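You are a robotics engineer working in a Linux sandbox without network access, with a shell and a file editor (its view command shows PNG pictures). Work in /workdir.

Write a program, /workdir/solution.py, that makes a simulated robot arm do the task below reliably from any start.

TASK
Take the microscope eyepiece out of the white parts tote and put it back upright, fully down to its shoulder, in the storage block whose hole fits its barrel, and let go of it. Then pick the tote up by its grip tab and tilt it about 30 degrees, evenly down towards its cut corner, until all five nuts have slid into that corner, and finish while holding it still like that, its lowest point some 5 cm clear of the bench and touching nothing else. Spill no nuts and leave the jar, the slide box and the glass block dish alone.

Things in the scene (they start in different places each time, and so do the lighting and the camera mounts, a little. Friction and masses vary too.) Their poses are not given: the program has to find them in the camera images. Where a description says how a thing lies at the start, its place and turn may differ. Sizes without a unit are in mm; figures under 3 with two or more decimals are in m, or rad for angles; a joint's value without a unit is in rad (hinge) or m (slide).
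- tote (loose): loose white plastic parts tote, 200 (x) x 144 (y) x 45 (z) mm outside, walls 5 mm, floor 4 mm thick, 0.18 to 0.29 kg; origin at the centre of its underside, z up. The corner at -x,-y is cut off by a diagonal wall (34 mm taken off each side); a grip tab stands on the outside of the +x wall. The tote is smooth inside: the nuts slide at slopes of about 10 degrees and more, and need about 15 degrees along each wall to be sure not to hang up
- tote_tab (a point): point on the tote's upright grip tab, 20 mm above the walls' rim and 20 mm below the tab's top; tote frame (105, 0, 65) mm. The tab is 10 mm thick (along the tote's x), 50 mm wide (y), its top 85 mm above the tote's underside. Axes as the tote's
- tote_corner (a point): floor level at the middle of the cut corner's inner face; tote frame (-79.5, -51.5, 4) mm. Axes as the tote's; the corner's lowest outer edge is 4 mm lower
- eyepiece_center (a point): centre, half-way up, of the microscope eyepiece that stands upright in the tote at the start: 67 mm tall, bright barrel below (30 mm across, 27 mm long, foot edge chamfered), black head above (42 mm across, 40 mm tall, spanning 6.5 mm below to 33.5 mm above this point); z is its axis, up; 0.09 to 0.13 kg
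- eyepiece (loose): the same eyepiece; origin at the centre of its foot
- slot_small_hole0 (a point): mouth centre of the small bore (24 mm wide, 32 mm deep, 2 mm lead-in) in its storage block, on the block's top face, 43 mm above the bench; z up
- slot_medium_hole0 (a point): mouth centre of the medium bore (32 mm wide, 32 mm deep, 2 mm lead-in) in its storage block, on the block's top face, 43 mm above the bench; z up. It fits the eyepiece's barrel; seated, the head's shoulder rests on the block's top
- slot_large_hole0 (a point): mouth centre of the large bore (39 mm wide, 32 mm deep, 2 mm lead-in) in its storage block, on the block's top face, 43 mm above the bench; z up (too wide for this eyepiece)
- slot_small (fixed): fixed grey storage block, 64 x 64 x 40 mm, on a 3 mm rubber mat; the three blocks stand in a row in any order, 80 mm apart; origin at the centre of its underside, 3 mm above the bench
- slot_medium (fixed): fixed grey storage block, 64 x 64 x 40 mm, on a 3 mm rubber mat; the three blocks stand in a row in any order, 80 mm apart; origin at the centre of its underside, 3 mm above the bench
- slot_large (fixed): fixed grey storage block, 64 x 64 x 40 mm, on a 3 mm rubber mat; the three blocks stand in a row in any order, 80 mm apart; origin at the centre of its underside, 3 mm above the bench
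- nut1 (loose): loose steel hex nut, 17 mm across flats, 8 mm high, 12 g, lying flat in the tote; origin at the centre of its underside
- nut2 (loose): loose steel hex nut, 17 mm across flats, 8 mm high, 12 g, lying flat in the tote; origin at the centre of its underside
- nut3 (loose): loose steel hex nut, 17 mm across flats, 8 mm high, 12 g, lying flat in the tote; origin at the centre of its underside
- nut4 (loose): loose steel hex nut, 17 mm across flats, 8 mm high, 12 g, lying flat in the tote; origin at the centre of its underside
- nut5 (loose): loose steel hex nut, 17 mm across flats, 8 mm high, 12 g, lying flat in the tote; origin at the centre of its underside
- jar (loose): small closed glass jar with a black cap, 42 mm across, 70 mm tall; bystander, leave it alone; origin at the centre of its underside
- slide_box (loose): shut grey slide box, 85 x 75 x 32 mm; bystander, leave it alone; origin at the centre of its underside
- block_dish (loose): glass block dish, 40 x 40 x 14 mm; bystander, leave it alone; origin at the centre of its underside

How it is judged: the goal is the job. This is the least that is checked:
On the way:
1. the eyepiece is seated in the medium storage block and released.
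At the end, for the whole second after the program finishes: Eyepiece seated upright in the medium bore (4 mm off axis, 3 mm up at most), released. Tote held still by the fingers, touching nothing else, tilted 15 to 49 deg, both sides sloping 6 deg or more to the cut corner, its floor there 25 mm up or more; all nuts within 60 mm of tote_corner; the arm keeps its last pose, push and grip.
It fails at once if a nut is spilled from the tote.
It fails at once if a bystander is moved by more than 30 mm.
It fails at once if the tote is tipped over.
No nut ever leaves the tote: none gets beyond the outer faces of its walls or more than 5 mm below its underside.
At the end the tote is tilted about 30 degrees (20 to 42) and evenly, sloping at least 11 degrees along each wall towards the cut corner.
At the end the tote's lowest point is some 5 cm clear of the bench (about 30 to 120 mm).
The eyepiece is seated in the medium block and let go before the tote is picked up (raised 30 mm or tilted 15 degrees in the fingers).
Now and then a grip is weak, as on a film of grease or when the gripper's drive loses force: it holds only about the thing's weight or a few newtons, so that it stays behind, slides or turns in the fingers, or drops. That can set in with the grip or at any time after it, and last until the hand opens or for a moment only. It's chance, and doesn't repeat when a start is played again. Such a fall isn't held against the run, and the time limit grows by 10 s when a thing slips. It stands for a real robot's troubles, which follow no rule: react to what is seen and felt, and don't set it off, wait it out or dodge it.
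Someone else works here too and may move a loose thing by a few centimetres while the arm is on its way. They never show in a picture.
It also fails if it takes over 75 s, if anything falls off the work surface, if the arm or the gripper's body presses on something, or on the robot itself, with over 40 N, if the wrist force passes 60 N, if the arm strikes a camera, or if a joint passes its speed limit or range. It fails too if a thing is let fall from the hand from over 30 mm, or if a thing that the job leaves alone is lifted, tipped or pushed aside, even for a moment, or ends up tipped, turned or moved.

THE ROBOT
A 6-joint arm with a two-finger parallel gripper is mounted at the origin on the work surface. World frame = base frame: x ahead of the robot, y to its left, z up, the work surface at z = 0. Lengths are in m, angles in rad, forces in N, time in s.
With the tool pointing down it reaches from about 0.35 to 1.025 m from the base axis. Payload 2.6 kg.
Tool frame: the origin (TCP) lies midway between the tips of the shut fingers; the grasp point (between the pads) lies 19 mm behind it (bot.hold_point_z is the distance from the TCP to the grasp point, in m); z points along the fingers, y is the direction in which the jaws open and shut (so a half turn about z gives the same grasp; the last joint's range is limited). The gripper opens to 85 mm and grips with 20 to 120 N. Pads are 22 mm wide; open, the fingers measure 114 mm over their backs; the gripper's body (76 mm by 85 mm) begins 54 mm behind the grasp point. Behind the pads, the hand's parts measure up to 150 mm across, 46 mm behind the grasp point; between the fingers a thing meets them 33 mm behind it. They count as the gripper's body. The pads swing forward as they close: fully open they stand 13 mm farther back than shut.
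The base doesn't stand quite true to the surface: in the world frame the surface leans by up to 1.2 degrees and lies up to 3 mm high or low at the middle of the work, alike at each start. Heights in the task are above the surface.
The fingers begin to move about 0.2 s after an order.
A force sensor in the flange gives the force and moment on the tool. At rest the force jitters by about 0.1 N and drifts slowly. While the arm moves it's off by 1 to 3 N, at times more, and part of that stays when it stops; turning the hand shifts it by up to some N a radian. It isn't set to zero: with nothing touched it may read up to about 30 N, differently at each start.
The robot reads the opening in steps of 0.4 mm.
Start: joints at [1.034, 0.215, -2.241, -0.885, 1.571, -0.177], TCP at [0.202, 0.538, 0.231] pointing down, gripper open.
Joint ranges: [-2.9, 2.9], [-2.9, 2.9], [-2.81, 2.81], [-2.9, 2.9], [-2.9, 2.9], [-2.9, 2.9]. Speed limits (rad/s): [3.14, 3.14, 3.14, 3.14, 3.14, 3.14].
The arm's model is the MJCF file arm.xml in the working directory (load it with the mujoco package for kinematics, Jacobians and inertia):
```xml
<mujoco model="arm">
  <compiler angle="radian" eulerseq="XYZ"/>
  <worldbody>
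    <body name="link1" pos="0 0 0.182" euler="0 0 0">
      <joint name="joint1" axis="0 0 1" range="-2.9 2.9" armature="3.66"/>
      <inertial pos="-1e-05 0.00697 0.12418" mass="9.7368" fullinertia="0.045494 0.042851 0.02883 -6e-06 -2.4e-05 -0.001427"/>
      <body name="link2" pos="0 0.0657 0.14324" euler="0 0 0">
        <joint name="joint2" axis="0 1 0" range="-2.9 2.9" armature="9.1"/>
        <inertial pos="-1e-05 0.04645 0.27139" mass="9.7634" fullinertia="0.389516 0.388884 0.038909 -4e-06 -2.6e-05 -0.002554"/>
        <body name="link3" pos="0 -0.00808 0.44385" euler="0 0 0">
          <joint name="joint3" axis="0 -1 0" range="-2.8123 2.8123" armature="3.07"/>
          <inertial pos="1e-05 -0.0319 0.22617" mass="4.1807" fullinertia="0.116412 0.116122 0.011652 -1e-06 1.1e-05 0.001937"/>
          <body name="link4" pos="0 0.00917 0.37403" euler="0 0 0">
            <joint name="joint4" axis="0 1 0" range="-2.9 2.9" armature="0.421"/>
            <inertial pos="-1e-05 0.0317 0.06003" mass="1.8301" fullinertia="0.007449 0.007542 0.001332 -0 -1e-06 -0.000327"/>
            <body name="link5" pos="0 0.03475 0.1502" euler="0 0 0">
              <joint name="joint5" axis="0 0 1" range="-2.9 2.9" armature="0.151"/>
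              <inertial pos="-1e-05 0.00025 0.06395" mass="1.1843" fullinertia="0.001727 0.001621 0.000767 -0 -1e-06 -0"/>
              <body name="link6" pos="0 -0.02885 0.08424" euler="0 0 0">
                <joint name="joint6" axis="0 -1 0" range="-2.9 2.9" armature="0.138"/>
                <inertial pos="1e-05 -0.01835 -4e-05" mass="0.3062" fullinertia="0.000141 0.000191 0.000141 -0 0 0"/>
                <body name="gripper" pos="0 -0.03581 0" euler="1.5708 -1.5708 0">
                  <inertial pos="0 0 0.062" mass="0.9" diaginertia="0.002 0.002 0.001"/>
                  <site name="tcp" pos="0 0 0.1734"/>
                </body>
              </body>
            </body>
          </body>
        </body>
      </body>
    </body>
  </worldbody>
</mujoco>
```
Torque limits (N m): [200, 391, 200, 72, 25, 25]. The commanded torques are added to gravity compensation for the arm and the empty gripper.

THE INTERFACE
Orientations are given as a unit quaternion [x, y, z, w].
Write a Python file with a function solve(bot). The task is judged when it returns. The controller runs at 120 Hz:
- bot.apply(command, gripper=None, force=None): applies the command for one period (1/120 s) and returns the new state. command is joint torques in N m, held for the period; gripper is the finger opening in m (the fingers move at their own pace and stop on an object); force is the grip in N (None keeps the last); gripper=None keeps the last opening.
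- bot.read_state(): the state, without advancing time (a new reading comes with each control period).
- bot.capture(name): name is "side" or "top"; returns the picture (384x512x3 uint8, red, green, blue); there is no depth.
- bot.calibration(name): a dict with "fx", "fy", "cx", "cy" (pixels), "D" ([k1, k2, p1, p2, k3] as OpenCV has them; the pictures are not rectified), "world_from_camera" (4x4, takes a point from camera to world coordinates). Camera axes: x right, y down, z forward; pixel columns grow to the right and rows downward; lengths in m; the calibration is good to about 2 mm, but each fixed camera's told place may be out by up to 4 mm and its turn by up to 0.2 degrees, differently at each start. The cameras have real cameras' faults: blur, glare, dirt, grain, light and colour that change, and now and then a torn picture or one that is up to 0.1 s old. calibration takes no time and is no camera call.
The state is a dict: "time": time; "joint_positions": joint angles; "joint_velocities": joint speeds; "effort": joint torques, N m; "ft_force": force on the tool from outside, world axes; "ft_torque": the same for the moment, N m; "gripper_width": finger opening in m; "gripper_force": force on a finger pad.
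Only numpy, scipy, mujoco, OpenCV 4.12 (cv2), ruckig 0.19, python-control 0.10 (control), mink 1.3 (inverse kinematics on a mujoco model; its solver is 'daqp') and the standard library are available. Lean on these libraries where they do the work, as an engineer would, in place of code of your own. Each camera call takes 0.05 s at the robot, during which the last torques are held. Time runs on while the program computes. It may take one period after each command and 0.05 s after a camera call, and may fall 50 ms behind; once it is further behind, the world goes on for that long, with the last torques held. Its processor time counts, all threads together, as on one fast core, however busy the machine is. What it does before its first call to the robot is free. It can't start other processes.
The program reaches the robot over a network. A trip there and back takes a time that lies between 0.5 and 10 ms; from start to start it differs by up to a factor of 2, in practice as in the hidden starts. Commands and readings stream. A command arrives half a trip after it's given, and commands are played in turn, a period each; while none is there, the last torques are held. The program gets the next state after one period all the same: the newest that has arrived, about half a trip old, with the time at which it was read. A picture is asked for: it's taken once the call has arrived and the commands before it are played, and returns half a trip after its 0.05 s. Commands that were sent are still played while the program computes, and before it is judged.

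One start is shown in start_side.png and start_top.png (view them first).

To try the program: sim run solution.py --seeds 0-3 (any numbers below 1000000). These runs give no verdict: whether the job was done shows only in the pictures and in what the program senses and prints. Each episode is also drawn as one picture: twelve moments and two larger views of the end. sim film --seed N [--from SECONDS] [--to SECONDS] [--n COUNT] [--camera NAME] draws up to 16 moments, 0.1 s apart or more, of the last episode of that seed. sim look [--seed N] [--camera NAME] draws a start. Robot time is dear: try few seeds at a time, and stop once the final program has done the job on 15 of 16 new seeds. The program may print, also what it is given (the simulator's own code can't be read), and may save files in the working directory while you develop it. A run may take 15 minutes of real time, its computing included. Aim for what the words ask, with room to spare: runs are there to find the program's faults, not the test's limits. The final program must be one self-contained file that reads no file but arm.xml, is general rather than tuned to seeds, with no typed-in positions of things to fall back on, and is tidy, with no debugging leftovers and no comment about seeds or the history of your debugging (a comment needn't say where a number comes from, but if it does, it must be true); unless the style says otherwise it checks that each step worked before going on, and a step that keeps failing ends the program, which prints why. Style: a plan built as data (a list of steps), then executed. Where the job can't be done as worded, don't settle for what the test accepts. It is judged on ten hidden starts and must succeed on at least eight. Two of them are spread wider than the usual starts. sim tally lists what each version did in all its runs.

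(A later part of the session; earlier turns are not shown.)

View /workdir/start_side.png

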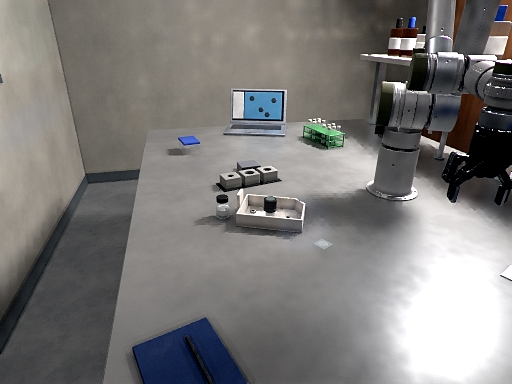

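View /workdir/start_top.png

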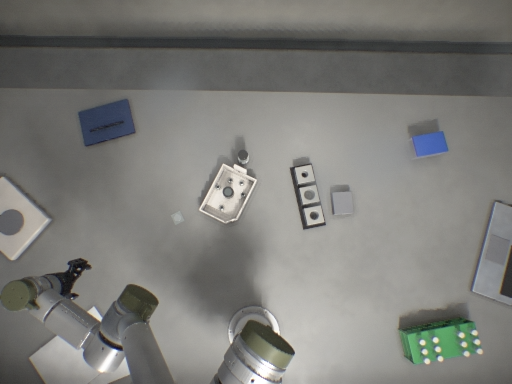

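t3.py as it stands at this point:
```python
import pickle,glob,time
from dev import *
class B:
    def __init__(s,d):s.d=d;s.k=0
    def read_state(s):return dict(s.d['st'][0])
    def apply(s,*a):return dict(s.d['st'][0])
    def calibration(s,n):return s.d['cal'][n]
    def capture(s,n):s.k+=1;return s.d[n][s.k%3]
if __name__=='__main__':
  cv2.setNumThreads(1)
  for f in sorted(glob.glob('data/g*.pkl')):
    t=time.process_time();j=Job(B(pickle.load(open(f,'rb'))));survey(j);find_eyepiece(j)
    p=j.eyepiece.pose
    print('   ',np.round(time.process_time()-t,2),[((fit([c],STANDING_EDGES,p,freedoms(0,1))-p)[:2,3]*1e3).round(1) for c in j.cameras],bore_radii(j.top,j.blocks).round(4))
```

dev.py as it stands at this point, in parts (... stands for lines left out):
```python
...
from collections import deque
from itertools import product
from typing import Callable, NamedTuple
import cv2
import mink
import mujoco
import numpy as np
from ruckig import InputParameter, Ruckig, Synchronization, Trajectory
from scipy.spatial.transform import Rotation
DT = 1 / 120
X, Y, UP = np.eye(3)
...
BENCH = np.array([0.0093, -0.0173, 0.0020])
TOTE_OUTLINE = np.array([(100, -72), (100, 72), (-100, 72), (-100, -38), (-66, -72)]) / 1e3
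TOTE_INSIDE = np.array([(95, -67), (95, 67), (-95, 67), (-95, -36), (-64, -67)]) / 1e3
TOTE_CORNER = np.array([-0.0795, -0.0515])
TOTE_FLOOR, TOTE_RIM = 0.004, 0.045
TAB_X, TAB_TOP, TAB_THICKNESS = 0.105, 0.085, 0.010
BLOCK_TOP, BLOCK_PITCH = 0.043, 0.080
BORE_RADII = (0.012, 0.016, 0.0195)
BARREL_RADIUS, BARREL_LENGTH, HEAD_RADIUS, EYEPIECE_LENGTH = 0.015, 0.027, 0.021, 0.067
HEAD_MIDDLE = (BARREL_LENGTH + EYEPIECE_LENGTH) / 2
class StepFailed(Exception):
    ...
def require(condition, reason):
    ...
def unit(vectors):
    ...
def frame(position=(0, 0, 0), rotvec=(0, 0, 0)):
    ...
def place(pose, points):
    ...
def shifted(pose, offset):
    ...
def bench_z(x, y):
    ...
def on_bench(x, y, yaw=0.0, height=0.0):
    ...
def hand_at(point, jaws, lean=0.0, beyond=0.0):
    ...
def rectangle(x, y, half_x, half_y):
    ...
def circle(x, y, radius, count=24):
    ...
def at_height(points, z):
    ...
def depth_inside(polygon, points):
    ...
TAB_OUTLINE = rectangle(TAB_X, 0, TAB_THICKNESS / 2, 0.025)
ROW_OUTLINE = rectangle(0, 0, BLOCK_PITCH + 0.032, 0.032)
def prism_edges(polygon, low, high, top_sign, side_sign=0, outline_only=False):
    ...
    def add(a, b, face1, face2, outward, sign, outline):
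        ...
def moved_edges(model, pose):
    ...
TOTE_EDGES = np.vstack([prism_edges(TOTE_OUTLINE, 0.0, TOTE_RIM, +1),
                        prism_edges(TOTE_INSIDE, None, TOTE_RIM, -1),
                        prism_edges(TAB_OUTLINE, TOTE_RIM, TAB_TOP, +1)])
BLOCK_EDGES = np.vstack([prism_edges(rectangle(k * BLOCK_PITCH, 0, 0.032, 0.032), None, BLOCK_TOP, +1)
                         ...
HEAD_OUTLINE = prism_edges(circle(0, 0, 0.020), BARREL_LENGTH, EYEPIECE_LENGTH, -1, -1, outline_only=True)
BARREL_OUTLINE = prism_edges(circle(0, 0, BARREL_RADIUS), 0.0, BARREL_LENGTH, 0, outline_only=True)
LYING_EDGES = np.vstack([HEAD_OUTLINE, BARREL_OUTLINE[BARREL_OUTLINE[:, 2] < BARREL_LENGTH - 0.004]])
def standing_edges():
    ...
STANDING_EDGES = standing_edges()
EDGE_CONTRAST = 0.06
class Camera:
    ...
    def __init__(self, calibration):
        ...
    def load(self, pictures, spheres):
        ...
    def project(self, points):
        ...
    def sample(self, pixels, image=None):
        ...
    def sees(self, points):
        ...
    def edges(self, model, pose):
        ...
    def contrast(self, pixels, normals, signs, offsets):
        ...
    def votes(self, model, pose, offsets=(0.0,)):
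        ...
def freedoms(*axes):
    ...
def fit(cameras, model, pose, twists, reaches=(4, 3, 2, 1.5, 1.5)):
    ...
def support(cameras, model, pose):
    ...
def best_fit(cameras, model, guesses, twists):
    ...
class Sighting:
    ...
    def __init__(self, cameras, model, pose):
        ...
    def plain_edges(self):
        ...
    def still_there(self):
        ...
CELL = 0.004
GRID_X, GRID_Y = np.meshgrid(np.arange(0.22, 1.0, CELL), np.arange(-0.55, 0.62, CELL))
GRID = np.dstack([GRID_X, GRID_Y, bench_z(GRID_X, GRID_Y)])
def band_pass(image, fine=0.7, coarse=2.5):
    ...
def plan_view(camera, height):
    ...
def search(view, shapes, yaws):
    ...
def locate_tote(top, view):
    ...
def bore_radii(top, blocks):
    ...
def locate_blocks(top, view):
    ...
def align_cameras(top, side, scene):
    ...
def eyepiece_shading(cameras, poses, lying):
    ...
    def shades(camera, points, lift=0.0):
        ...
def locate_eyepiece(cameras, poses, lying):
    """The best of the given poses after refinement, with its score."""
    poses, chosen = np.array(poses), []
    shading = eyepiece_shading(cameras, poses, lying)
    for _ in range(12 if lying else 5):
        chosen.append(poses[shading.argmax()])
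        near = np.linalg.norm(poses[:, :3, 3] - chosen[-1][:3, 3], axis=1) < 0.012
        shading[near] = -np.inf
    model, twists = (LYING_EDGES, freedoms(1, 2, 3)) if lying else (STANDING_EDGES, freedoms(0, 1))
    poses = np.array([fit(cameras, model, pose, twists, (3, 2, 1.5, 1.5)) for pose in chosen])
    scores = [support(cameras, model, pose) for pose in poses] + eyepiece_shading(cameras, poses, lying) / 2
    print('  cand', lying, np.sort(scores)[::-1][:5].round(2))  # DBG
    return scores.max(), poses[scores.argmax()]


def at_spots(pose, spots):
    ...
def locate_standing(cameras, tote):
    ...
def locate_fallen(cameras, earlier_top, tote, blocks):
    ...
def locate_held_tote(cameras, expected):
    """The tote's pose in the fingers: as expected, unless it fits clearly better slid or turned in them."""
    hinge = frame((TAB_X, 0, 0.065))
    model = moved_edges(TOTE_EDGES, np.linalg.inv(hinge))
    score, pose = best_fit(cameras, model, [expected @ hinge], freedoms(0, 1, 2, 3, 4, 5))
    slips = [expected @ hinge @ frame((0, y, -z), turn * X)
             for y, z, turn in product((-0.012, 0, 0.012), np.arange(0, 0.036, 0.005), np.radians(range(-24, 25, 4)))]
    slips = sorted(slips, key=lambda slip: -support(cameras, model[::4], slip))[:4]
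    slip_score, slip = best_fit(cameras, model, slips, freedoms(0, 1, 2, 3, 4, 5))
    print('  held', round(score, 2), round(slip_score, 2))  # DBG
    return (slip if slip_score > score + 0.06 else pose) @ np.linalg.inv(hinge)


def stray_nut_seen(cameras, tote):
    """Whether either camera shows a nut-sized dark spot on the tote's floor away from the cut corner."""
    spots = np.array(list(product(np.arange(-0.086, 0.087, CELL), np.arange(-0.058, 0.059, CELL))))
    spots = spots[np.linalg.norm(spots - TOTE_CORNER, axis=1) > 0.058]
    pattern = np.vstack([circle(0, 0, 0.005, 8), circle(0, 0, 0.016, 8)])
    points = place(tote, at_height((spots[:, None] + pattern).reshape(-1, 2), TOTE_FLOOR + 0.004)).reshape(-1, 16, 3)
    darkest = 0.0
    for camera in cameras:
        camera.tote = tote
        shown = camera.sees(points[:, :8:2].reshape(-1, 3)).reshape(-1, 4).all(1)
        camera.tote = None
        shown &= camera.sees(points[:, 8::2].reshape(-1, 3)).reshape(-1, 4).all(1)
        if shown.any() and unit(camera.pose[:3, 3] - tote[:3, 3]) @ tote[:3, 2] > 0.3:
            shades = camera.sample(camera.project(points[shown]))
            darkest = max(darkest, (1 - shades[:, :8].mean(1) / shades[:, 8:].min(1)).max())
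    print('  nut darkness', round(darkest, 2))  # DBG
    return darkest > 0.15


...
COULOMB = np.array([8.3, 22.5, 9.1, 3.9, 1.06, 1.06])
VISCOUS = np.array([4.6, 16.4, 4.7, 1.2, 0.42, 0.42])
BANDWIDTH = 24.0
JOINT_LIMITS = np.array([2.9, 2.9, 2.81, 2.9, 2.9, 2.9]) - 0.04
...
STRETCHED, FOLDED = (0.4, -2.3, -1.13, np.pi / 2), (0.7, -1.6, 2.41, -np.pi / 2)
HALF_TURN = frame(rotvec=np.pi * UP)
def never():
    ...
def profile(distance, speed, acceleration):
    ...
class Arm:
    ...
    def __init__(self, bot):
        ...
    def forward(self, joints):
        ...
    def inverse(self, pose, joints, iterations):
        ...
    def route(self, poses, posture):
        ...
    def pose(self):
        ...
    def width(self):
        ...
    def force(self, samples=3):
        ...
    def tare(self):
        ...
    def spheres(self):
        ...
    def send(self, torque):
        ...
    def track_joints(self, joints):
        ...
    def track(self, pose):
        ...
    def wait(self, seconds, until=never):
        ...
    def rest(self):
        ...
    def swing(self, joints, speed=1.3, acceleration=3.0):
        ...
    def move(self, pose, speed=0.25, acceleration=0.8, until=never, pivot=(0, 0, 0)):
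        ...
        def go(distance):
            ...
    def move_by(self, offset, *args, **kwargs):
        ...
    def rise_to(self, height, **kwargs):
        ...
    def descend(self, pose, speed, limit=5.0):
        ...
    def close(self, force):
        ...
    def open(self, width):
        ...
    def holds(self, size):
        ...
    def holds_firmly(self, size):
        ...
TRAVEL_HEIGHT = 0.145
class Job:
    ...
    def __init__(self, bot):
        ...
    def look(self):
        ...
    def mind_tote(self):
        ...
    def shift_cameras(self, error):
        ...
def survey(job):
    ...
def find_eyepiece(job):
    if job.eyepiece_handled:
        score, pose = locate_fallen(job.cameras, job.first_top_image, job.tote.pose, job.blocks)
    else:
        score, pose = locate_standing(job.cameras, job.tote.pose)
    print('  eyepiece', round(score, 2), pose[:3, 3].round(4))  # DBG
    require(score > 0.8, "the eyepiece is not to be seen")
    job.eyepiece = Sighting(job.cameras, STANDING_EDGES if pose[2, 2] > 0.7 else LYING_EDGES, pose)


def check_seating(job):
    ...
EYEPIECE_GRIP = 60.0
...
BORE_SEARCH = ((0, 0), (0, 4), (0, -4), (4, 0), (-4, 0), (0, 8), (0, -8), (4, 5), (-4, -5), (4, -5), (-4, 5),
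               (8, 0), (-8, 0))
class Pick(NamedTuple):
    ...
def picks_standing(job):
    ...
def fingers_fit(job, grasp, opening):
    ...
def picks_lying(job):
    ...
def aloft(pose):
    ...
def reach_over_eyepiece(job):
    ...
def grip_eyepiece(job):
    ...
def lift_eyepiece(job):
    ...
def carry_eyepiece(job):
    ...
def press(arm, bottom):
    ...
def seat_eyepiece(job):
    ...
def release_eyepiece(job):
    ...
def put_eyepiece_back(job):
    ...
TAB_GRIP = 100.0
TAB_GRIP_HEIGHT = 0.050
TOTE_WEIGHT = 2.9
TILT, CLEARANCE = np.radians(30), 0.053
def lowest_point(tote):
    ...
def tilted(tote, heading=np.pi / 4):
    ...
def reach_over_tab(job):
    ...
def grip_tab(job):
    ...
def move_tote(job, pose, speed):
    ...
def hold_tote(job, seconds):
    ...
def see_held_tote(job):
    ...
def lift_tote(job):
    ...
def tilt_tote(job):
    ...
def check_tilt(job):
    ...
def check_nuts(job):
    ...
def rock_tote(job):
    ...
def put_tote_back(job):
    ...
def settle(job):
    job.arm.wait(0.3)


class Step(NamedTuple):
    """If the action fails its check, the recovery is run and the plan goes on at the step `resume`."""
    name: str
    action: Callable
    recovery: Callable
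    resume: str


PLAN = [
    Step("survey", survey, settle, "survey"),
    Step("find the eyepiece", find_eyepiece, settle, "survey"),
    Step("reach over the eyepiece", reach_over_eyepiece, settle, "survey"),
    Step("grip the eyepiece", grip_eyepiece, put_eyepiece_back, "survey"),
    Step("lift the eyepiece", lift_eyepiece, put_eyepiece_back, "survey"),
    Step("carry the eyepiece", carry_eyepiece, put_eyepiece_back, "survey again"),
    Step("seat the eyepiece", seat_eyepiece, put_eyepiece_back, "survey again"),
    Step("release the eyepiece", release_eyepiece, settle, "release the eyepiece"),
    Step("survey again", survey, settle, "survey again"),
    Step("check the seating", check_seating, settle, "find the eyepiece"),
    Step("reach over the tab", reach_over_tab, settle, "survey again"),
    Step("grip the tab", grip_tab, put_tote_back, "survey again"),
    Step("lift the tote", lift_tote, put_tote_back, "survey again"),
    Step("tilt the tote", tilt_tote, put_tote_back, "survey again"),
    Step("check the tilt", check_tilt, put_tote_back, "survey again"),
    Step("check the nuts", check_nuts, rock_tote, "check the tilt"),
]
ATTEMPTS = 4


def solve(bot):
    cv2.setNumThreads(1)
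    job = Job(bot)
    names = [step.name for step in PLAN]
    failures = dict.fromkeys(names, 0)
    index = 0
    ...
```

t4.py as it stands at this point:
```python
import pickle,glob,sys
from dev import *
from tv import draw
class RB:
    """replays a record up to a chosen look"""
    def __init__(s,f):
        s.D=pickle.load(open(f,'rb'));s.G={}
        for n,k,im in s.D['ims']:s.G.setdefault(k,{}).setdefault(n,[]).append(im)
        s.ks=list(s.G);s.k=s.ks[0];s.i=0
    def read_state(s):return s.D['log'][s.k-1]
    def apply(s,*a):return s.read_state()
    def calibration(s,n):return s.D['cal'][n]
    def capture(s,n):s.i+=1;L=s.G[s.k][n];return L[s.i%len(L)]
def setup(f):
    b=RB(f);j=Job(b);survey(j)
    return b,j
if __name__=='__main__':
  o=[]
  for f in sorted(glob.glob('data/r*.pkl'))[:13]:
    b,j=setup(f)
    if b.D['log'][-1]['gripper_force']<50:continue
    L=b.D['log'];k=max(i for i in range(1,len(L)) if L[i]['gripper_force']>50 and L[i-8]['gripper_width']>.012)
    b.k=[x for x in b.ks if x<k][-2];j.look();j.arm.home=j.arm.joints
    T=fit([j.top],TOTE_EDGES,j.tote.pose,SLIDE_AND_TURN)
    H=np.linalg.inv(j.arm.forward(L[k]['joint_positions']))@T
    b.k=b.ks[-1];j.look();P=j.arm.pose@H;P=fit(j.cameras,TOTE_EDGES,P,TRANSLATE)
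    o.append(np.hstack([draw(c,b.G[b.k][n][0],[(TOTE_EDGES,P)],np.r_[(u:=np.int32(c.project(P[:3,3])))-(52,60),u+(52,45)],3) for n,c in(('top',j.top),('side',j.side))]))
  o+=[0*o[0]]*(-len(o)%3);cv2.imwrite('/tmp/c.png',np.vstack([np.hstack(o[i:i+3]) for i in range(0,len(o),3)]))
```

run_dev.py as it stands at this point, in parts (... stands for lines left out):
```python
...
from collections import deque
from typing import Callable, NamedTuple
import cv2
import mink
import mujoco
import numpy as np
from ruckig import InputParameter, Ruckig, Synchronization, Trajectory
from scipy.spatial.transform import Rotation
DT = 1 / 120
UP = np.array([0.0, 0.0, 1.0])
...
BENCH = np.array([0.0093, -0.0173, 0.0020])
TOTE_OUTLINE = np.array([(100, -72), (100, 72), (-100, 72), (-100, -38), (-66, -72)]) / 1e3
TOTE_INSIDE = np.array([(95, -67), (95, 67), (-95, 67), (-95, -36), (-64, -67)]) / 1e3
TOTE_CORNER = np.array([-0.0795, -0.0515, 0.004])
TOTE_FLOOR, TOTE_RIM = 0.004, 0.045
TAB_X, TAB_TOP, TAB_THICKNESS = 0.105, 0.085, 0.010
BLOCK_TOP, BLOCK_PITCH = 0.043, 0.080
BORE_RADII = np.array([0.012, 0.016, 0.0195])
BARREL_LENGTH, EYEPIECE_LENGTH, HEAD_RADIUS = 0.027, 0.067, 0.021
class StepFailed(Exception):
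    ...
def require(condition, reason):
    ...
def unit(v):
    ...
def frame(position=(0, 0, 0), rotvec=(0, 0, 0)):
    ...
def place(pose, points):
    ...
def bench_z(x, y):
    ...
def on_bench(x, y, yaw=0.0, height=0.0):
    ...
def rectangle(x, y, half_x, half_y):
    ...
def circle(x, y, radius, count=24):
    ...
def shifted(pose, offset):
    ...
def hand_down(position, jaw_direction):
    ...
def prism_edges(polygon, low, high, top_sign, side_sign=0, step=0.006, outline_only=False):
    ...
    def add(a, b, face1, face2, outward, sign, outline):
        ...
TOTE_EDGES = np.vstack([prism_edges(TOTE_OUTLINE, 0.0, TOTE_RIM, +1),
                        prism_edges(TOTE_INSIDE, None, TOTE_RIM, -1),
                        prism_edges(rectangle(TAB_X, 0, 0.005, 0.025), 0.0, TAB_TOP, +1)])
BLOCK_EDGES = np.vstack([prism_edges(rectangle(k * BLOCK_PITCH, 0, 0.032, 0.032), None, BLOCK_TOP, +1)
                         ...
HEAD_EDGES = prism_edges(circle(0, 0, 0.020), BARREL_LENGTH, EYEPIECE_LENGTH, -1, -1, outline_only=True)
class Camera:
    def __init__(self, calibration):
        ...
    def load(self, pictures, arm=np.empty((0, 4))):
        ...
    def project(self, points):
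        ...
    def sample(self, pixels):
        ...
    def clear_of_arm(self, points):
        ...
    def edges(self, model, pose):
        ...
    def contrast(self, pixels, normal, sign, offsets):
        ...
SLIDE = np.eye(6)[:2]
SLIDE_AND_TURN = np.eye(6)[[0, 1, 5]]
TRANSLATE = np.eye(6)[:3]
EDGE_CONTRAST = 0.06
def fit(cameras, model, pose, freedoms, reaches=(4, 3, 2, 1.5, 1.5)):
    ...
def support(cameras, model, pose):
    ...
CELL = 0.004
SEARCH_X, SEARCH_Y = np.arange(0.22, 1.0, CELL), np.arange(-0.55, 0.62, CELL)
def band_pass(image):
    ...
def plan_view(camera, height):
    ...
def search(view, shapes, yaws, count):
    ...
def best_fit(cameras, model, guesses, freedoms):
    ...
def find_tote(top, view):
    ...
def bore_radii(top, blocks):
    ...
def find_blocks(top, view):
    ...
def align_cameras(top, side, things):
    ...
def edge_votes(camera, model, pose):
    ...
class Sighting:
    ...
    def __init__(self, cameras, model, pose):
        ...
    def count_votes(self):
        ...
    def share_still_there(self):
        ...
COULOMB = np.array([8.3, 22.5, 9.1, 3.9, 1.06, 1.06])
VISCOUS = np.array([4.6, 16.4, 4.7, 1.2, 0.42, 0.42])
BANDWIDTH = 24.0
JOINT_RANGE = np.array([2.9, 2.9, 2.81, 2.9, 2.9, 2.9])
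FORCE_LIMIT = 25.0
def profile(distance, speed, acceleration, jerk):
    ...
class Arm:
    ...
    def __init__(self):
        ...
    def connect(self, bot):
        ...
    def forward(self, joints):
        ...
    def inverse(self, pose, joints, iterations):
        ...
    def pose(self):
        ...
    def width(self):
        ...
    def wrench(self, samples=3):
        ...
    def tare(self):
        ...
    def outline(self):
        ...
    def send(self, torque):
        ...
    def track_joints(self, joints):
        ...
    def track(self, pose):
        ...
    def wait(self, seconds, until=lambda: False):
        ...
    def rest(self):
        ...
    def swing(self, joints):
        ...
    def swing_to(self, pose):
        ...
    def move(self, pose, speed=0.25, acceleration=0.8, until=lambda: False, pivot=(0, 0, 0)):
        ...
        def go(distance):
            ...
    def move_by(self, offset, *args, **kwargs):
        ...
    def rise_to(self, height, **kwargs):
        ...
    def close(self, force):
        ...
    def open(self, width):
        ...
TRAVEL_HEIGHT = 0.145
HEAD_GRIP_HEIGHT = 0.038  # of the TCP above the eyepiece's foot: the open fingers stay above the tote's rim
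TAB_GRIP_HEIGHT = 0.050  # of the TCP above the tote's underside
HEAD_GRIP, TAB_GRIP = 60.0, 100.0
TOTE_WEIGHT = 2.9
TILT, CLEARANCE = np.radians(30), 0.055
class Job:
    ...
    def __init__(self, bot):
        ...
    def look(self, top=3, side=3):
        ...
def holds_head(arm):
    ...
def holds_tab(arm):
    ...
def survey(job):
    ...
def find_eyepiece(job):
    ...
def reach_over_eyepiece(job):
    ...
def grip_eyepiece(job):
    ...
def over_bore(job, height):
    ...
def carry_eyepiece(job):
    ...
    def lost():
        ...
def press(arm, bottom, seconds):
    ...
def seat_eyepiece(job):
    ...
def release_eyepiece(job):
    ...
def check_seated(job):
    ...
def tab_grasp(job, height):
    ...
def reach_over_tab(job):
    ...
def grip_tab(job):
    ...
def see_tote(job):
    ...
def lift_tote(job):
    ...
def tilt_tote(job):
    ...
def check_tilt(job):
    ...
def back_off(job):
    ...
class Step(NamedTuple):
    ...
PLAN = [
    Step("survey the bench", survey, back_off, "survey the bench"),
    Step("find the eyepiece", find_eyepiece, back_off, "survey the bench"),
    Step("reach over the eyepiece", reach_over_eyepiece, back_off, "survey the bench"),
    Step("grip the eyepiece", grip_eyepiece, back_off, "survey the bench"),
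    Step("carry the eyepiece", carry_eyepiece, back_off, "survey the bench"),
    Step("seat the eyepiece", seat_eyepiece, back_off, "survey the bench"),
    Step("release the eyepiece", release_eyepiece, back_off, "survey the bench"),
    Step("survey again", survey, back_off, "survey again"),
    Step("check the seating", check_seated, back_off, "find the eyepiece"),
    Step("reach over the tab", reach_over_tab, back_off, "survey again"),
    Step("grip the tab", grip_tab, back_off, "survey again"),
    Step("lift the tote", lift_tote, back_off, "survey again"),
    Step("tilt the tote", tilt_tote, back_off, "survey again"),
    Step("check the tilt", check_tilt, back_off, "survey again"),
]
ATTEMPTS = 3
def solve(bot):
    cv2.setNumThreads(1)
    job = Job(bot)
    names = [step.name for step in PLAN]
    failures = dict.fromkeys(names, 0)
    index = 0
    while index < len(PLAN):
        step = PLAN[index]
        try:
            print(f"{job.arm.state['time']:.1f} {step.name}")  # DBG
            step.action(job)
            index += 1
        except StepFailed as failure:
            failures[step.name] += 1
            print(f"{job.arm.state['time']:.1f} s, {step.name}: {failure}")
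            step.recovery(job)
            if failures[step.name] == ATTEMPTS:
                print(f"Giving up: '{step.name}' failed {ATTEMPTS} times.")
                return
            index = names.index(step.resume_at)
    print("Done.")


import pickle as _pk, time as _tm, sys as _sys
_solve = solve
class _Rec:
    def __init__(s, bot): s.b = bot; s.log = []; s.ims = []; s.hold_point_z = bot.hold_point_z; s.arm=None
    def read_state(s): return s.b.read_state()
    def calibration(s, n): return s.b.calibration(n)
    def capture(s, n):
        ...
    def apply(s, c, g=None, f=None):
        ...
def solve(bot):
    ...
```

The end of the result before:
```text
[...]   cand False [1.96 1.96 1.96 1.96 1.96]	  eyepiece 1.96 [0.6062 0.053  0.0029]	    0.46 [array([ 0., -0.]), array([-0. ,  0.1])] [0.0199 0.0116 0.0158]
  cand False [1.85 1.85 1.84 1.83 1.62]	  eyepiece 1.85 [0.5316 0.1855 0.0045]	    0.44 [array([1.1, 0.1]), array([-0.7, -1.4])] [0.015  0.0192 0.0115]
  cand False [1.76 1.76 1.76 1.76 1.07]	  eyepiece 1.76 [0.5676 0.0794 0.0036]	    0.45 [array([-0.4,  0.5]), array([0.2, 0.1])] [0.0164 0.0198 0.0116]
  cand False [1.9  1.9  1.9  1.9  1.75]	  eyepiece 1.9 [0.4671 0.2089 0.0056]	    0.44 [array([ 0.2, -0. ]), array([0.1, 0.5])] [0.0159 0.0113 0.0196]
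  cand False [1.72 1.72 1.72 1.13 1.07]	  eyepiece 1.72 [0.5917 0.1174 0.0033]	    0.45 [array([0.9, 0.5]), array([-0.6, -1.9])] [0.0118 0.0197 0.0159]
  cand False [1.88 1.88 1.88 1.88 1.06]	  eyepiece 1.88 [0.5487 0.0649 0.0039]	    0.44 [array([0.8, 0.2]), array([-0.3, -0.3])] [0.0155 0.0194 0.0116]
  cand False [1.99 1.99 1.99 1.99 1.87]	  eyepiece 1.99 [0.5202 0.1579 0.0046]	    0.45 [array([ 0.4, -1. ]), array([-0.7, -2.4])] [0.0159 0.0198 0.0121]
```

```bash
cd /workdir; python - <<'E'
s=open('dev.py').read()
s=s.replace("    return scores.max(), poses[scores.argmax()]","    return scores.max(), fit(cameras, model, poses[scores.argmax()], twists, (3, 2, 2, 1.5, 1.5, 1.5))")
s=s.replace('require(score > 0.8, "the eyepiece is not','require(score > 1.15, "the eyepiece is not')
open('dev.py','w').write(s)
E
python t3.py | grep -E "cand|eyep|array" | paste - - - | cut -c1-170 | sed -n 17p
cat > t8.py <<'E'
from t4 import *
import time,io,contextlib
cv2.setNumThreads(1);rng=np.random.default_rng(0)
for f in sorted(glob.glob('data/r*.pkl'))[:13]:
    with contextlib.redirect_stdout(io.StringIO()):
        b,j=setup(f)
    if b.D['log'][-1]['gripper_force']<50:continue
    print(f)
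    L=b.D['log'];k=max(i for i in range(1,len(L)) if L[i]['gripper_force']>50 and L[i-8]['gripper_width']>.012)
    b.k=[x for x in b.ks if x<k][-2];j.look()
    T=fit([j.top],TOTE_EDGES,j.tote.pose,freedoms(0,1,5))
    G=j.arm.forward(L[k]['joint_positions']);e=T[:3,0]*(T[:3,0]@(G[:3,3]-place(T,(.105,0,.05))));T=shifted(T,e)
    for c in j.cameras:c.pose[:3,3]+=e
    H=np.linalg.inv(G)@T
    for kk in b.ks[-2:]:
        b.k=kk;j.look();E=j.arm.pose@H;t=time.process_time()
        o=io.StringIO()
        with contextlib.redirect_stdout(o):P=locate_held_tote(j.cameras,E);stray_nut_seen(j.cameras,P)
        t=time.process_time()-t
        tab=(TAB_X,0,TAB_TOP);er=lambda A,B:(round(1e3*np.linalg.norm(place(A,tab)-place(B,tab))),round(np.degrees(Rotation.from_matrix(A[:3,:3].T@B[:3,:3]).magnitude())))
        h=frame((.105,0,.065));r=[]
        for z,a in((.02,0),(.01,12),(.015,-20)):
            with contextlib.redirect_stdout(io.StringIO()):r.append(er(P,locate_held_tote(j.cameras,P@h@np.linalg.inv(frame((0,0,-z),np.radians(a)*X))@np.linalg.inv(h))))
        print('   %.2f'%t,o.getvalue().replace('\n',' '),er(P,E),'perturbed->',r)
E
python t8.py
```

```text
  cand False [1.67 1.61 1.61 1.6  1.44]	  eyepiece 1.67 [0.5402 0.2006 0.0044]	    0.49 [array([0.3, 0. ]), array([-0.3, -0.1])] [0.0158 0.0196 0.0115]
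data/r8038346529.pkl
   0.61   held 0.7 0.71   nut darkness 0.35  (2, 1) perturbed-> [(1, 0), (0, 0), (1, 0)]
   0.58   held 0.63 0.65   nut darkness 0.17  (3, 1) perturbed-> [(0, 0), (0, 0), (1, 0)]
data/r8038470634.pkl
   0.74   held 0.51 0.55   nut darkness 0.32  (1, 0) perturbed-> [(0, 0), (1, 0), (0, 0)]
   0.66   held 0.57 0.57   nut darkness 0.58  (3, 1) perturbed-> [(1, 0), (1, 1), (0, 0)]
data/r8038758042.pkl
   0.93   held 0.68 0.69   nut darkness 0.26  (2, 0) perturbed-> [(0, 0), (0, 0), (0, 0)]
   0.74   held 0.61 0.64   nut darkness 0.03  (3, 1) perturbed-> [(0, 0), (1, 0), (1, 1)]
data/r8214912194.pkl
   0.71   held 0.28 0.43   nut darkness 0.35  (12, 1) perturbed-> [(1, 1), (0, 0), (0, 0)]
   0.72   held 0.4 0.41   nut darkness 0.32  (11, 1) perturbed-> [(2, 1), (2, 1), (1, 0)]
data/r8214943544.pkl
   0.73   held 0.7 0.7   nut darkness 0.35  (3, 1) perturbed-> [(0, 0), (0, 0), (0, 0)]
   0.68   held 0.74 0.74   nut darkness 0.12  (4, 1) perturbed-> [(0, 0), (0, 0), (0, 0)]
data/r8214976522.pkl
   0.63   held 0.5 0.5   nut darkness 0.22  (1, 1) perturbed-> [(0, 0), (15, 11), (29, 34)]
   0.62   held 0.4 0.43   nut darkness 0.12  (5, 1) perturbed-> [(4, 3), (4, 3), (7, 3)]
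data/r8214992374.pkl
   0.64   held 0.68 0.69   nut darkness 0.33  (1, 0) perturbed-> [(0, 0), (0, 0), (0, 0)]
   0.63   held 0.28 0.29   nut darkness 0.0  (1, 0) perturbed-> [(0, 0), (1, 0), (0, 0)]
data/r8278079084.pkl
   0.72   held 0.73 0.75   nut darkness 0.4  (2, 0) perturbed-> [(0, 0), (0, 0), (0, 0)]
   0.89   held 0.59 0.59   nut darkness 0.05  (3, 0) perturbed-> [(0, 0), (4, 2), (0, 0)]
data/r8278289808.pkl
   0.65   held 0.81 0.81   nut darkness 0.46  (2, 0) perturbed-> [(0, 0), (0, 0), (0, 0)]
   0.64   held 0.57 0.58   nut darkness 0.0  (2, 0) perturbed-> [(3, 1), (1, 0), (4, 1)]
data/r8279353842.pkl
   0.73   held 0.77 0.79   nut darkness 0.44  (2, 0) perturbed-> [(0, 0), (0, 0), (0, 0)]
   0.80   held 0.62 0.63   nut darkness 0.01  (4, 0) perturbed-> [(0, 0), (0, 0), (0, 0)]
data/r8327021254.pkl
   0.77   held 0.65 0.66   nut darkness 0.25  (2, 0) perturbed-> [(1, 0), (1, 0), (0, 0)]
   0.62   held 0.55 0.56   nut darkness 0.06  (3, 0) perturbed-> [(0, 0), (0, 0), (0, 0)]
```

```bash
cd /workdir; python - <<'E'
s=open('dev.py').read()
s=s.replace("""            darkest = max(darkest, (1 - shades[:, :8].mean(1) / shades[:, 8:].min(1)).max())
""","""            darkest = max(darkest, (1 - shades[:, :8].mean(1) / shades[:, 8:].min(1)).max())
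            v = 1 - shades[:, :8].mean(1) / shades[:, 8:].min(1); print('  at', (spots[shown][v.argmax()] * 1e3).round(), v.max().round(2), shown.mean().round(2))  # DBG
""")
open('dev.py','w').write(s)
E
sed -i 's/for z,a in((.02,0).*/for z,a in():/' t8.py; python t8.py
```

```text
data/r8038346529.pkl
   0.76   held 0.7 0.71   at [-2. 54.] 0.35 0.47   at [ 2. 54.] 0.27 0.46   nut darkness 0.35  (2, 1) perturbed-> []
   0.69   held 0.63 0.65   at [-42.  18.] 0.0 0.26   at [38. 54.] 0.17 0.62   nut darkness 0.17  (3, 1) perturbed-> []
data/r8038470634.pkl
   0.67   held 0.51 0.55   at [-58.  26.] 0.32 0.29   at [-14.  50.] 0.29 0.56   nut darkness 0.32  (1, 0) perturbed-> []
   0.66   held 0.57 0.57   at [58. 46.] 0.08 0.35   at [86. 58.] 0.58 0.88   nut darkness 0.58  (3, 1) perturbed-> []
data/r8038758042.pkl
   0.58   held 0.68 0.69   at [-82.  34.] 0.08 0.19   at [66. 14.] 0.26 0.53   nut darkness 0.26  (2, 0) perturbed-> []
   0.58   held 0.61 0.64   at [-86.  54.] 0.03 0.1   at [ 34. -30.] -0.0 0.28   nut darkness 0.03  (3, 1) perturbed-> []
data/r8214912194.pkl
   0.64   held 0.28 0.43   at [-10.  50.] 0.35 0.4   at [70. 42.] 0.18 0.57   nut darkness 0.35  (12, 1) perturbed-> []
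   0.64   held 0.4 0.41   at [58. 42.] 0.06 0.44   at [82. 58.] 0.32 0.88   nut darkness 0.32  (11, 1) perturbed-> []
data/r8214943544.pkl
   0.81   held 0.7 0.7   at [-62.  58.] 0.35 0.33   at [46. -6.] 0.25 0.55   nut darkness 0.35  (3, 1) perturbed-> []
   0.67   held 0.74 0.74   at [78. 54.] 0.12 0.3   at [ 34. -58.] 0.07 0.46   nut darkness 0.12  (4, 1) perturbed-> []
data/r8214976522.pkl
   0.62   held 0.5 0.5   at [ 30. -34.] 0.22 0.28   nut darkness 0.22  (1, 1) perturbed-> []
   0.58   held 0.4 0.43   at [-86.  46.] 0.12 0.5   nut darkness 0.12  (5, 1) perturbed-> []
data/r8214992374.pkl
   0.66   held 0.68 0.69   at [-18.  42.] 0.33 0.66   at [-74.  34.] 0.15 0.31   nut darkness 0.33  (1, 0) perturbed-> []
   0.59   held 0.28 0.29   nut darkness 0.0  (1, 0) perturbed-> []
data/r8278079084.pkl
   0.67   held 0.73 0.75   at [-82.  58.] 0.1 0.41   at [22.  2.] 0.4 0.74   nut darkness 0.4  (2, 0) perturbed-> []
   0.66   held 0.59 0.59   at [62. 46.] 0.05 0.34   at [-46.  46.] 0.03 0.79   nut darkness 0.05  (3, 0) perturbed-> []
data/r8278289808.pkl
   0.65   held 0.81 0.81   at [  6. -58.] 0.35 0.58   at [-10.  58.] 0.46 0.45   nut darkness 0.46  (2, 0) perturbed-> []
   0.63   held 0.57 0.58   at [-42.  58.] 0.0 0.4   nut darkness 0.0  (2, 0) perturbed-> []
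data/r8279353842.pkl
   0.54   held 0.77 0.79   at [-6. 54.] 0.28 0.41   at [ 54. -18.] 0.44 0.57   nut darkness 0.44  (2, 0) perturbed-> []
   0.56   held 0.62 0.63   at [-58.  42.] -0.01 0.25   at [  2. -22.] 0.01 0.55   nut darkness 0.01  (4, 0) perturbed-> []
data/r8327021254.pkl
   0.60   held 0.65 0.66   at [-70.  58.] 0.25 0.17   at [  2. -38.] 0.25 0.42   nut darkness 0.25  (2, 0) perturbed-> []
   0.69   held 0.55 0.56   at [74. 54.] 0.06 0.31   nut darkness 0.06  (3, 0) perturbed-> []
```

```bash
cd /workdir; python - <<'E'
s=open('dev.py').read()
s=s.replace("""    spots = spots[np.linalg.norm(spots - TOTE_CORNER, axis=1) > 0.058]
""","""    shadowy_corner = (np.abs(spots) > (0.072, 0.044)).all(1)
    spots = spots[(np.linalg.norm(spots - TOTE_CORNER, axis=1) > 0.058) & ~shadowy_corner]
""").replace("darkest > 0.15","darkest > 0.2")
s=s.replace("""    slips = [expected @ hinge""","""    if score > 0.65:
        return pose @ np.linalg.inv(hinge)
    slips = [expected @ hinge""")
s=s.replace("    resume: str\n","    resume: str\n    attempts: int = 4\n").replace('rock_tote, "check the tilt")','rock_tote, "check the tilt", attempts=2)').replace("]\nATTEMPTS = 4\n","]\n").replace("== ATTEMPTS","== step.attempts").replace("{ATTEMPTS}","{step.attempts}")
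open('dev.py','w').write(s)
E
cat > go.sh <<'E'
cat dev.py $2 wrap.txt > run_dev.py; sim run run_dev.py --seeds $1 | tee -a runs.log | grep -vE "^    [0-9.]+ [a-z ]+$|drawn|printed|  cand|   at |  held"
E
bash go.sh 10-17
```

```text
seed 10: ran (26.06 s, 1.8 s of it while the program computed)
  peaks (forces smoothed over 0.04 s; joint_speed as a share of its limit): {'wrist_N': 7.08, 'joint_speed': 0.42}
    data/r9497608980.pkl
      tote 0.75 [0.5808 0.0327] -85
      eyepiece 1.97 [0.5872 0.0161 0.0032]
      pick (0.042, 0.066, True) [[-0.15, 0.52, -2.27, -1.2, 1.57, -0.24], [-0.15, 0.75, -2.27, -1.43, 1.57, -0.24], [-0.46, 0.47, -2.21, -1.09, 1.56, -0.56], [-0.46, 0.65, -2.22, -1.28, 1.56, -0.56]]
      share [1. 1.]
      grip 0.040664 61.668641567230225
      seat 0 0 0.0265 [ 0.0009 -0.0001] [-1.2  1.2  8.3] 61.706342697143555
      tote 0.72 [0.5805 0.0328] -85
      seated 0.74 [-0.0001 -0.0007 -0.0019]
      tab [[-0.29, 0.51, -2.25, -1.17, 1.57, -0.38], [-0.29, 0.72, -2.25, -1.38, 1.57, -0.38], [-0.29, 0.62, -2.25, -1.29, 1.57, -0.38], [-0.16, 0.71, -2.52, -2.11, 1.31, -0.31]]
      share [0.97 0.96]
      grip 0.008602 98.43610167503357 [-1.3   0.38  3.74]
      see slide 1.4 turn 0.2 [-0.2  0.3 -2.9] 0.008602 [-0.  -0.9] 0.023
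      see slide 2.6 turn 0.6 [ 0.4 -0.3 -3.4] 0.008602 [20.7 19.2] 0.053
      nut darkness 0.0
    Done: the eyepiece is seated and the tote is held tilted towards its cut corner.
seed 11: ran (35.84 s, 2.86 s of it while the program computed)
  peaks (forces smoothed over 0.04 s; joint_speed as a share of its limit): {'wrist_N': 6.44, 'joint_speed': 0.42}
    data/r9497607988.pkl
      tote 0.46 [0.5286 0.0589] -83
      eyepiece 1.84 [0.5352 0.0667 0.0042]
      pick (0.042, 0.066, True) [[-0.07, 0.47, -2.4, -1.28, 1.57, -0.19], [-0.07, 0.73, -2.4, -1.54, 1.57, -0.19], [-0.37, 0.47, -2.21, -1.09, 1.57, -0.5], [-0.37, 0.65, -2.22, -1.28, 1.57, -0.5]]
      share [1. 1.]
      grip 0.040664 62.048267126083374
      seat 0 0 0.0266 [0.0013 0.    ] [0.3 1.2 7.7] 61.97169542312622
      tote 0.39 [0.5326 0.0584] -83
      seated 0.7 [ 0.0014 -0.0004  0.0001]
      tab [[-0.27, 0.46, -2.38, -1.25, 1.57, -0.39], [-0.27, 0.7, -2.38, -1.49, 1.57, -0.39], [-0.27, 0.58, -2.39, -1.38, 1.57, -0.39], [-0.12, 0.74, -2.65, -2.26, 1.31, -0.31]]
      share [0.94 0.94]
      grip 0.008602 98.39454174041748 [-0.95  0.07  4.76]
      see slide 2.7 turn 0.7 [ 0.   0.5 -2.6] 0.008602 [-0.2 -1.6] 0.023
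      see slide 3.7 turn 0.7 [-1.5  1.4 -3.5] 0.008602 [19.9 20.1] 0.053
      nut darkness 0.22
    24.5 s, 'check the nuts' failed: a nut has not slid into the corner.
      see slide 2.4 turn 0.7 [-2.4  1.5 -3.2] 0.008602 [20.5 19.5] 0.053
      nut darkness 0.21
    29.7 s, 'check the nuts' failed: a nut has not slid into the corner.
    Giving up: 'check the nuts' has failed 2 times.
seed 12: ran (25.74 s, 1.78 s of it while the program computed)
  peaks (forces smoothed over 0.04 s; joint_speed as a share of its limit): {'wrist_N': 8.55, 'joint_speed': 0.42}
    data/r9497609623.pkl
      tote 0.73 [0.5558 0.2144] -38
      eyepiece 1.88 [0.5353 0.2412 0.0045]
      pick (0.042, 0.066, True) [[0.25, 0.51, -2.27, -1.2, 1.58, -0.67], [0.25, 0.74, -2.27, -1.43, 1.58, -0.67], [-0.4, 0.42, -2.32, -1.15, 1.57, -1.31], [-0.4, 0.62, -2.33, -1.36, 1.57, -1.31]]
      share [0.97 0.98]
      grip 0.040664 62.31304407119751
      seat 0 0 0.0265 [0.0007 0.0008] [-1.   1.2  9.2] 62.5022828578949
      tote 0.63 [0.5574 0.2138] -38
      seated 0.85 [ 0.0007  0.0007 -0.0017]
      tab [[0.07, 0.58, -2.07, -1.07, 1.57, -0.84], [0.07, 0.76, -2.07, -1.24, 1.57, -0.84], [0.07, 0.68, -2.08, -1.16, 1.57, -0.84], [0.06, 0.75, -2.42, -2.1, 1.61, -0.84]]
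      share [0.96 0.94]
      grip 0.008602 98.01563858985901 [ 0.75 -0.59  1.45]
      see slide 1.6 turn 0.2 [ 0.3 -0.2 -3.5] 0.008602 [-0.7 -0.5] 0.024
      see slide 3.0 turn 0.6 [ 0.8 -0.8 -4.5] 0.008602 [19.7 20.2] 0.053
      nut darkness 0.06
    Done: the eyepiece is seated and the tote is held tilted towards its cut corner.
seed 13: ran (25.13 s, 1.19 s of it while the program computed)
  peaks (forces smoothed over 0.04 s; joint_speed as a share of its limit): {'wrist_N': 7.56, 'joint_speed': 0.42}
    data/r9497607379.pkl
      tote 0.68 [0.4619 0.2775] 149
      eyepiece 1.74 [0.4985 0.2689 0.0052]
      pick (0.042, 0.066, True) [[0.31, 0.49, -2.33, -1.23, 1.58, -0.71], [0.31, 0.73, -2.33, -1.48, 1.58, -0.71], [-0.51, 0.57, -2.01, -0.99, 1.56, -1.53], [-0.51, 0.71, -2.02, -1.15, 1.56, -1.53]]
      share [1.   0.99]
      grip 0.040664 62.54230499267578
      seat 0 0 0.0264 [0.0001 0.0008] [-0.7 -0.1  7.2] 62.37862229347229
      tote 0.66 [0.4613 0.2773] 149
      seated 0.78 [-0.0001 -0.0003  0.    ]
      tab [[0.52, 0.4, -2.51, -1.33, 1.58, -0.51], [0.52, 0.69, -2.52, -1.62, 1.58, -0.51], [0.52, 0.55, -2.52, -1.49, 1.58, -0.51], [0.45, 0.33, -1.93, -0.16, 1.68, -0.61]]
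      share [0.94 0.91]
      grip 0.008602 98.10837864875793 [-0.33 -0.05  3.65]
      see slide 1.1 turn 0.1 [ 0.4  0.  -3.7] 0.008602 [1.  0.3] 0.024
      see slide 1.4 turn 0.7 [ 2.9  0.8 -2.6] 0.008602 [21.9 20.5] 0.053
      nut darkness 0.13
    Done: the eyepiece is seated and the tote is held tilted towards its cut corner.
seed 14: ran (36.81 s, 2.27 s of it while the program computed)
  peaks (forces smoothed over 0.04 s; joint_speed as a share of its limit): {'wrist_N': 8.67, 'joint_speed': 0.42}
    data/r9561641394.pkl
      tote 0.77 [0.5061 0.1098] -1
      eyepiece 1.9 [0.5327 0.1123 0.0043]
      pick (0.042, 0.066, True) [[0.02, 0.47, -2.39, -1.27, 1.57, 1.6], [0.02, 0.73, -2.39, -1.53, 1.57, 1.6], [-0.71, 0.52, -2.09, -1.03, 1.56, 0.87], [-0.71, 0.68, -2.11, -1.2, 1.56, 0.87]]
      share [1. 1.]
      grip 0.040664 62.46403098106384
    5.6 s, 'lift the eyepiece' failed: the grip on the eyepiece gave way.
      tote 0.77 [0.5085 0.1092] -1
      eyepiece 1.91 [0.5323 0.1123 0.0043]
      pick (0.042, 0.066, True) [[0.02, 0.47, -2.39, -1.27, 1.57, 1.6], [0.02, 0.73, -2.39, -1.53, 1.57, 1.6], [-0.71, 0.52, -2.09, -1.03, 1.56, 0.87], [-0.71, 0.68, -2.11, -1.2, 1.56, 0.87]]
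      share [1. 1.]
      grip 0.040664 62.318787574768066
      seat 0 0 0.0264 [ 0.0001 -0.0002] [-0.7  0.5  8.2] 62.18915820121765
      tote 0.76 [0.5086 0.1092] -1
      seated 0.89 [-0.0005  0.0002  0.0013]
      tab [[0.01, 0.54, -2.17, -1.12, 1.57, 1.59], [0.01, 0.73, -2.17, -1.32, 1.57, 1.59], [0.01, 0.64, -2.18, -1.23, 1.57, 1.59], [-0.2, 0.59, -2.48, -1.8, 2.0, 1.45]]
      share [0.95 0.97]
      grip 0.008602 97.85123705863953 [0.58 0.18 2.26]
      see slide 0.9 turn 0.2 [ 0.3  0.1 -3.4] 0.008602 [-0.9  0.1] 0.024
      see slide 4.4 turn 2.9 [ 0.7  0.3 -3.3] 0.008602 [19.6 18.3] 0.058
      nut darkness 0.02
    Done: the eyepiece is seated and the tote is held tilted towards its cut corner.
seed 15: ran (26.55 s, 1.96 s of it while the program computed)
  peaks (forces smoothed over 0.04 s; joint_speed as a share of its limit): {'wrist_N': 8.12, 'joint_speed': 0.42}
    data/r9562781117.pkl
      tote 0.74 [0.5263 0.0873] -95
      eyepiece 1.91 [0.5235 0.1074 0.0045]
      pick (0.042, 0.066, True) [[0.01, 0.46, -2.42, -1.29, 1.57, 0.1], [0.01, 0.73, -2.41, -1.56, 1.57, 0.1], [-0.41, 0.44, -2.28, -1.13, 1.57, -0.32], [-0.41, 0.63, -2.3, -1.34, 1.57, -0.32]]
      share [0.96 0.99]
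      grip 0.040664 61.6491973400116
      seat 0 0 0.0265 [0.0004 0.0021] [-0.8 -1.4  8.5] 61.960848569869995
      tote 0.72 [0.5255 0.0854] -95
      seated 0.55 [-0.0012  0.0015  0.0027]
      tab [[-0.23, 0.43, -2.46, -1.3, 1.57, -0.15], [-0.23, 0.69, -2.46, -1.57, 1.57, -0.15], [-0.23, 0.57, -2.47, -1.45, 1.57, -0.15], [-0.01, 0.64, -2.67, -2.09, 1.18, 0.01]]
      share [0.94 0.98]
      grip 0.008602 98.34818243980408 [-1.77  0.93  6.01]
      see slide 0.6 turn 0.3 [ 0.2  0.1 -4. ] 0.008602 [ 0.2 -1.1] 0.024
      see slide 2.1 turn 0.2 [-0.3  0.  -3.5] 0.008602 [20.8 19.7] 0.054
      nut darkness 0.08
    Done: the eyepiece is seated and the tote is held tilted towards its cut corner.
seed 16: ran (26.62 s, 1.13 s of it while the program computed)
  peaks (forces smoothed over 0.04 s; joint_speed as a share of its limit): {'wrist_N': 10.49, 'joint_speed': 0.41}
    data/r9563376354.pkl
      tote 0.79 [0.5416 0.1868] 161
      eyepiece 1.67 [0.5402 0.2005 0.0044]
      pick (0.042, 0.066, True) [[0.18, 0.5, -2.3, -1.22, 1.58, -1.07], [0.18, 0.74, -2.3, -1.45, 1.58, -1.07], [-0.54, 0.38, -2.39, -1.19, 1.56, -1.79], [-0.54, 0.6, -2.41, -1.43, 1.56, -1.79]]
      share [0.99 1.  ]
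      grip 0.040664 61.64412260055542
      seat 0 0 0.0213 [0.0002 0.0005] [-1.   0.9  8.7] 65.31852722167969
      confined
      tote 0.76 [0.5443 0.186 ] 161
      seated 0.86 [ 0.0012 -0.0005 -0.0029]
      tab [[0.25, 0.4, -2.52, -1.33, 1.58, -1.0], [0.25, 0.69, -2.52, -1.63, 1.58, -1.0], [0.25, 0.56, -2.53, -1.5, 1.58, -1.0], [0.3, 0.35, -1.89, -0.14, 1.5, -0.93]]
      share [0.98 0.97]
      grip 0.008602 98.2132351398468 [-0.66 -0.61  5.27]
      see slide 2.5 turn 0.1 [ 0.5 -0.4 -3.5] 0.008602 [1.  0.1] 0.023
      see slide 2.6 turn 0.3 [-0.2 -0.6 -2.3] 0.008602 [21.9 20.7] 0.05
      nut darkness 0.08
    Done: the eyepiece is seated and the tote is held tilted towards its cut corner.
seed 17: ran (27.73 s, 2.18 s of it while the program computed)
  peaks (forces smoothed over 0.04 s; joint_speed as a share of its limit): {'wrist_N': 7.36, 'joint_speed': 0.42}
    data/r9588896248.pkl
      tote 0.77 [0.599  0.0822] 67
      eyepiece 1.95 [0.6063 0.053  0.0029]
      pick (0.042, 0.066, True) [[-0.08, 0.54, -2.21, -1.16, 1.57, 0.32], [-0.08, 0.76, -2.21, -1.38, 1.57, 0.32], [-0.63, 0.44, -2.28, -1.13, 1.56, -0.23], [-0.63, 0.63, -2.29, -1.34, 1.56, -0.23]]
      share [1. 1.]
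      grip 0.040664 62.15481877326965
      seat 0 0 -0.0002 [ 0.0011 -0.0002] [0.2 0.3 7.9] 62.206939458847046
      seat 0 4 0.0265 [0.0012 0.0038] [-0.5  0.4  8.3] 62.12967038154602
      tote 0.74 [0.6006 0.0779] 67
      seated 0.85 [-0.0001  0.0001  0.0025]
      tab [[0.11, 0.59, -2.05, -1.05, 1.57, 0.51], [0.11, 0.77, -2.05, -1.23, 1.57, 0.51], [0.11, 0.68, -2.06, -1.15, 1.57, 0.51], [-0.1, 0.49, -1.87, -0.51, 2.03, 0.24]]
      share [0.87 0.89]
      grip 0.008602 97.98385262489319 [0.13 0.89 2.33]
      see slide 1.6 turn 0.5 [ 0.8 -0.3 -2.2] 0.008602 [0.  1.3] 0.023
      see slide 3.0 turn 3.1 [ 0.7  0.9 -2.1] 0.008602 [17.6 21.3] 0.06
      nut darkness 0.08
    Done: the eyepiece is seated and the tote is held tilted towards its cut corner.
8 run
```

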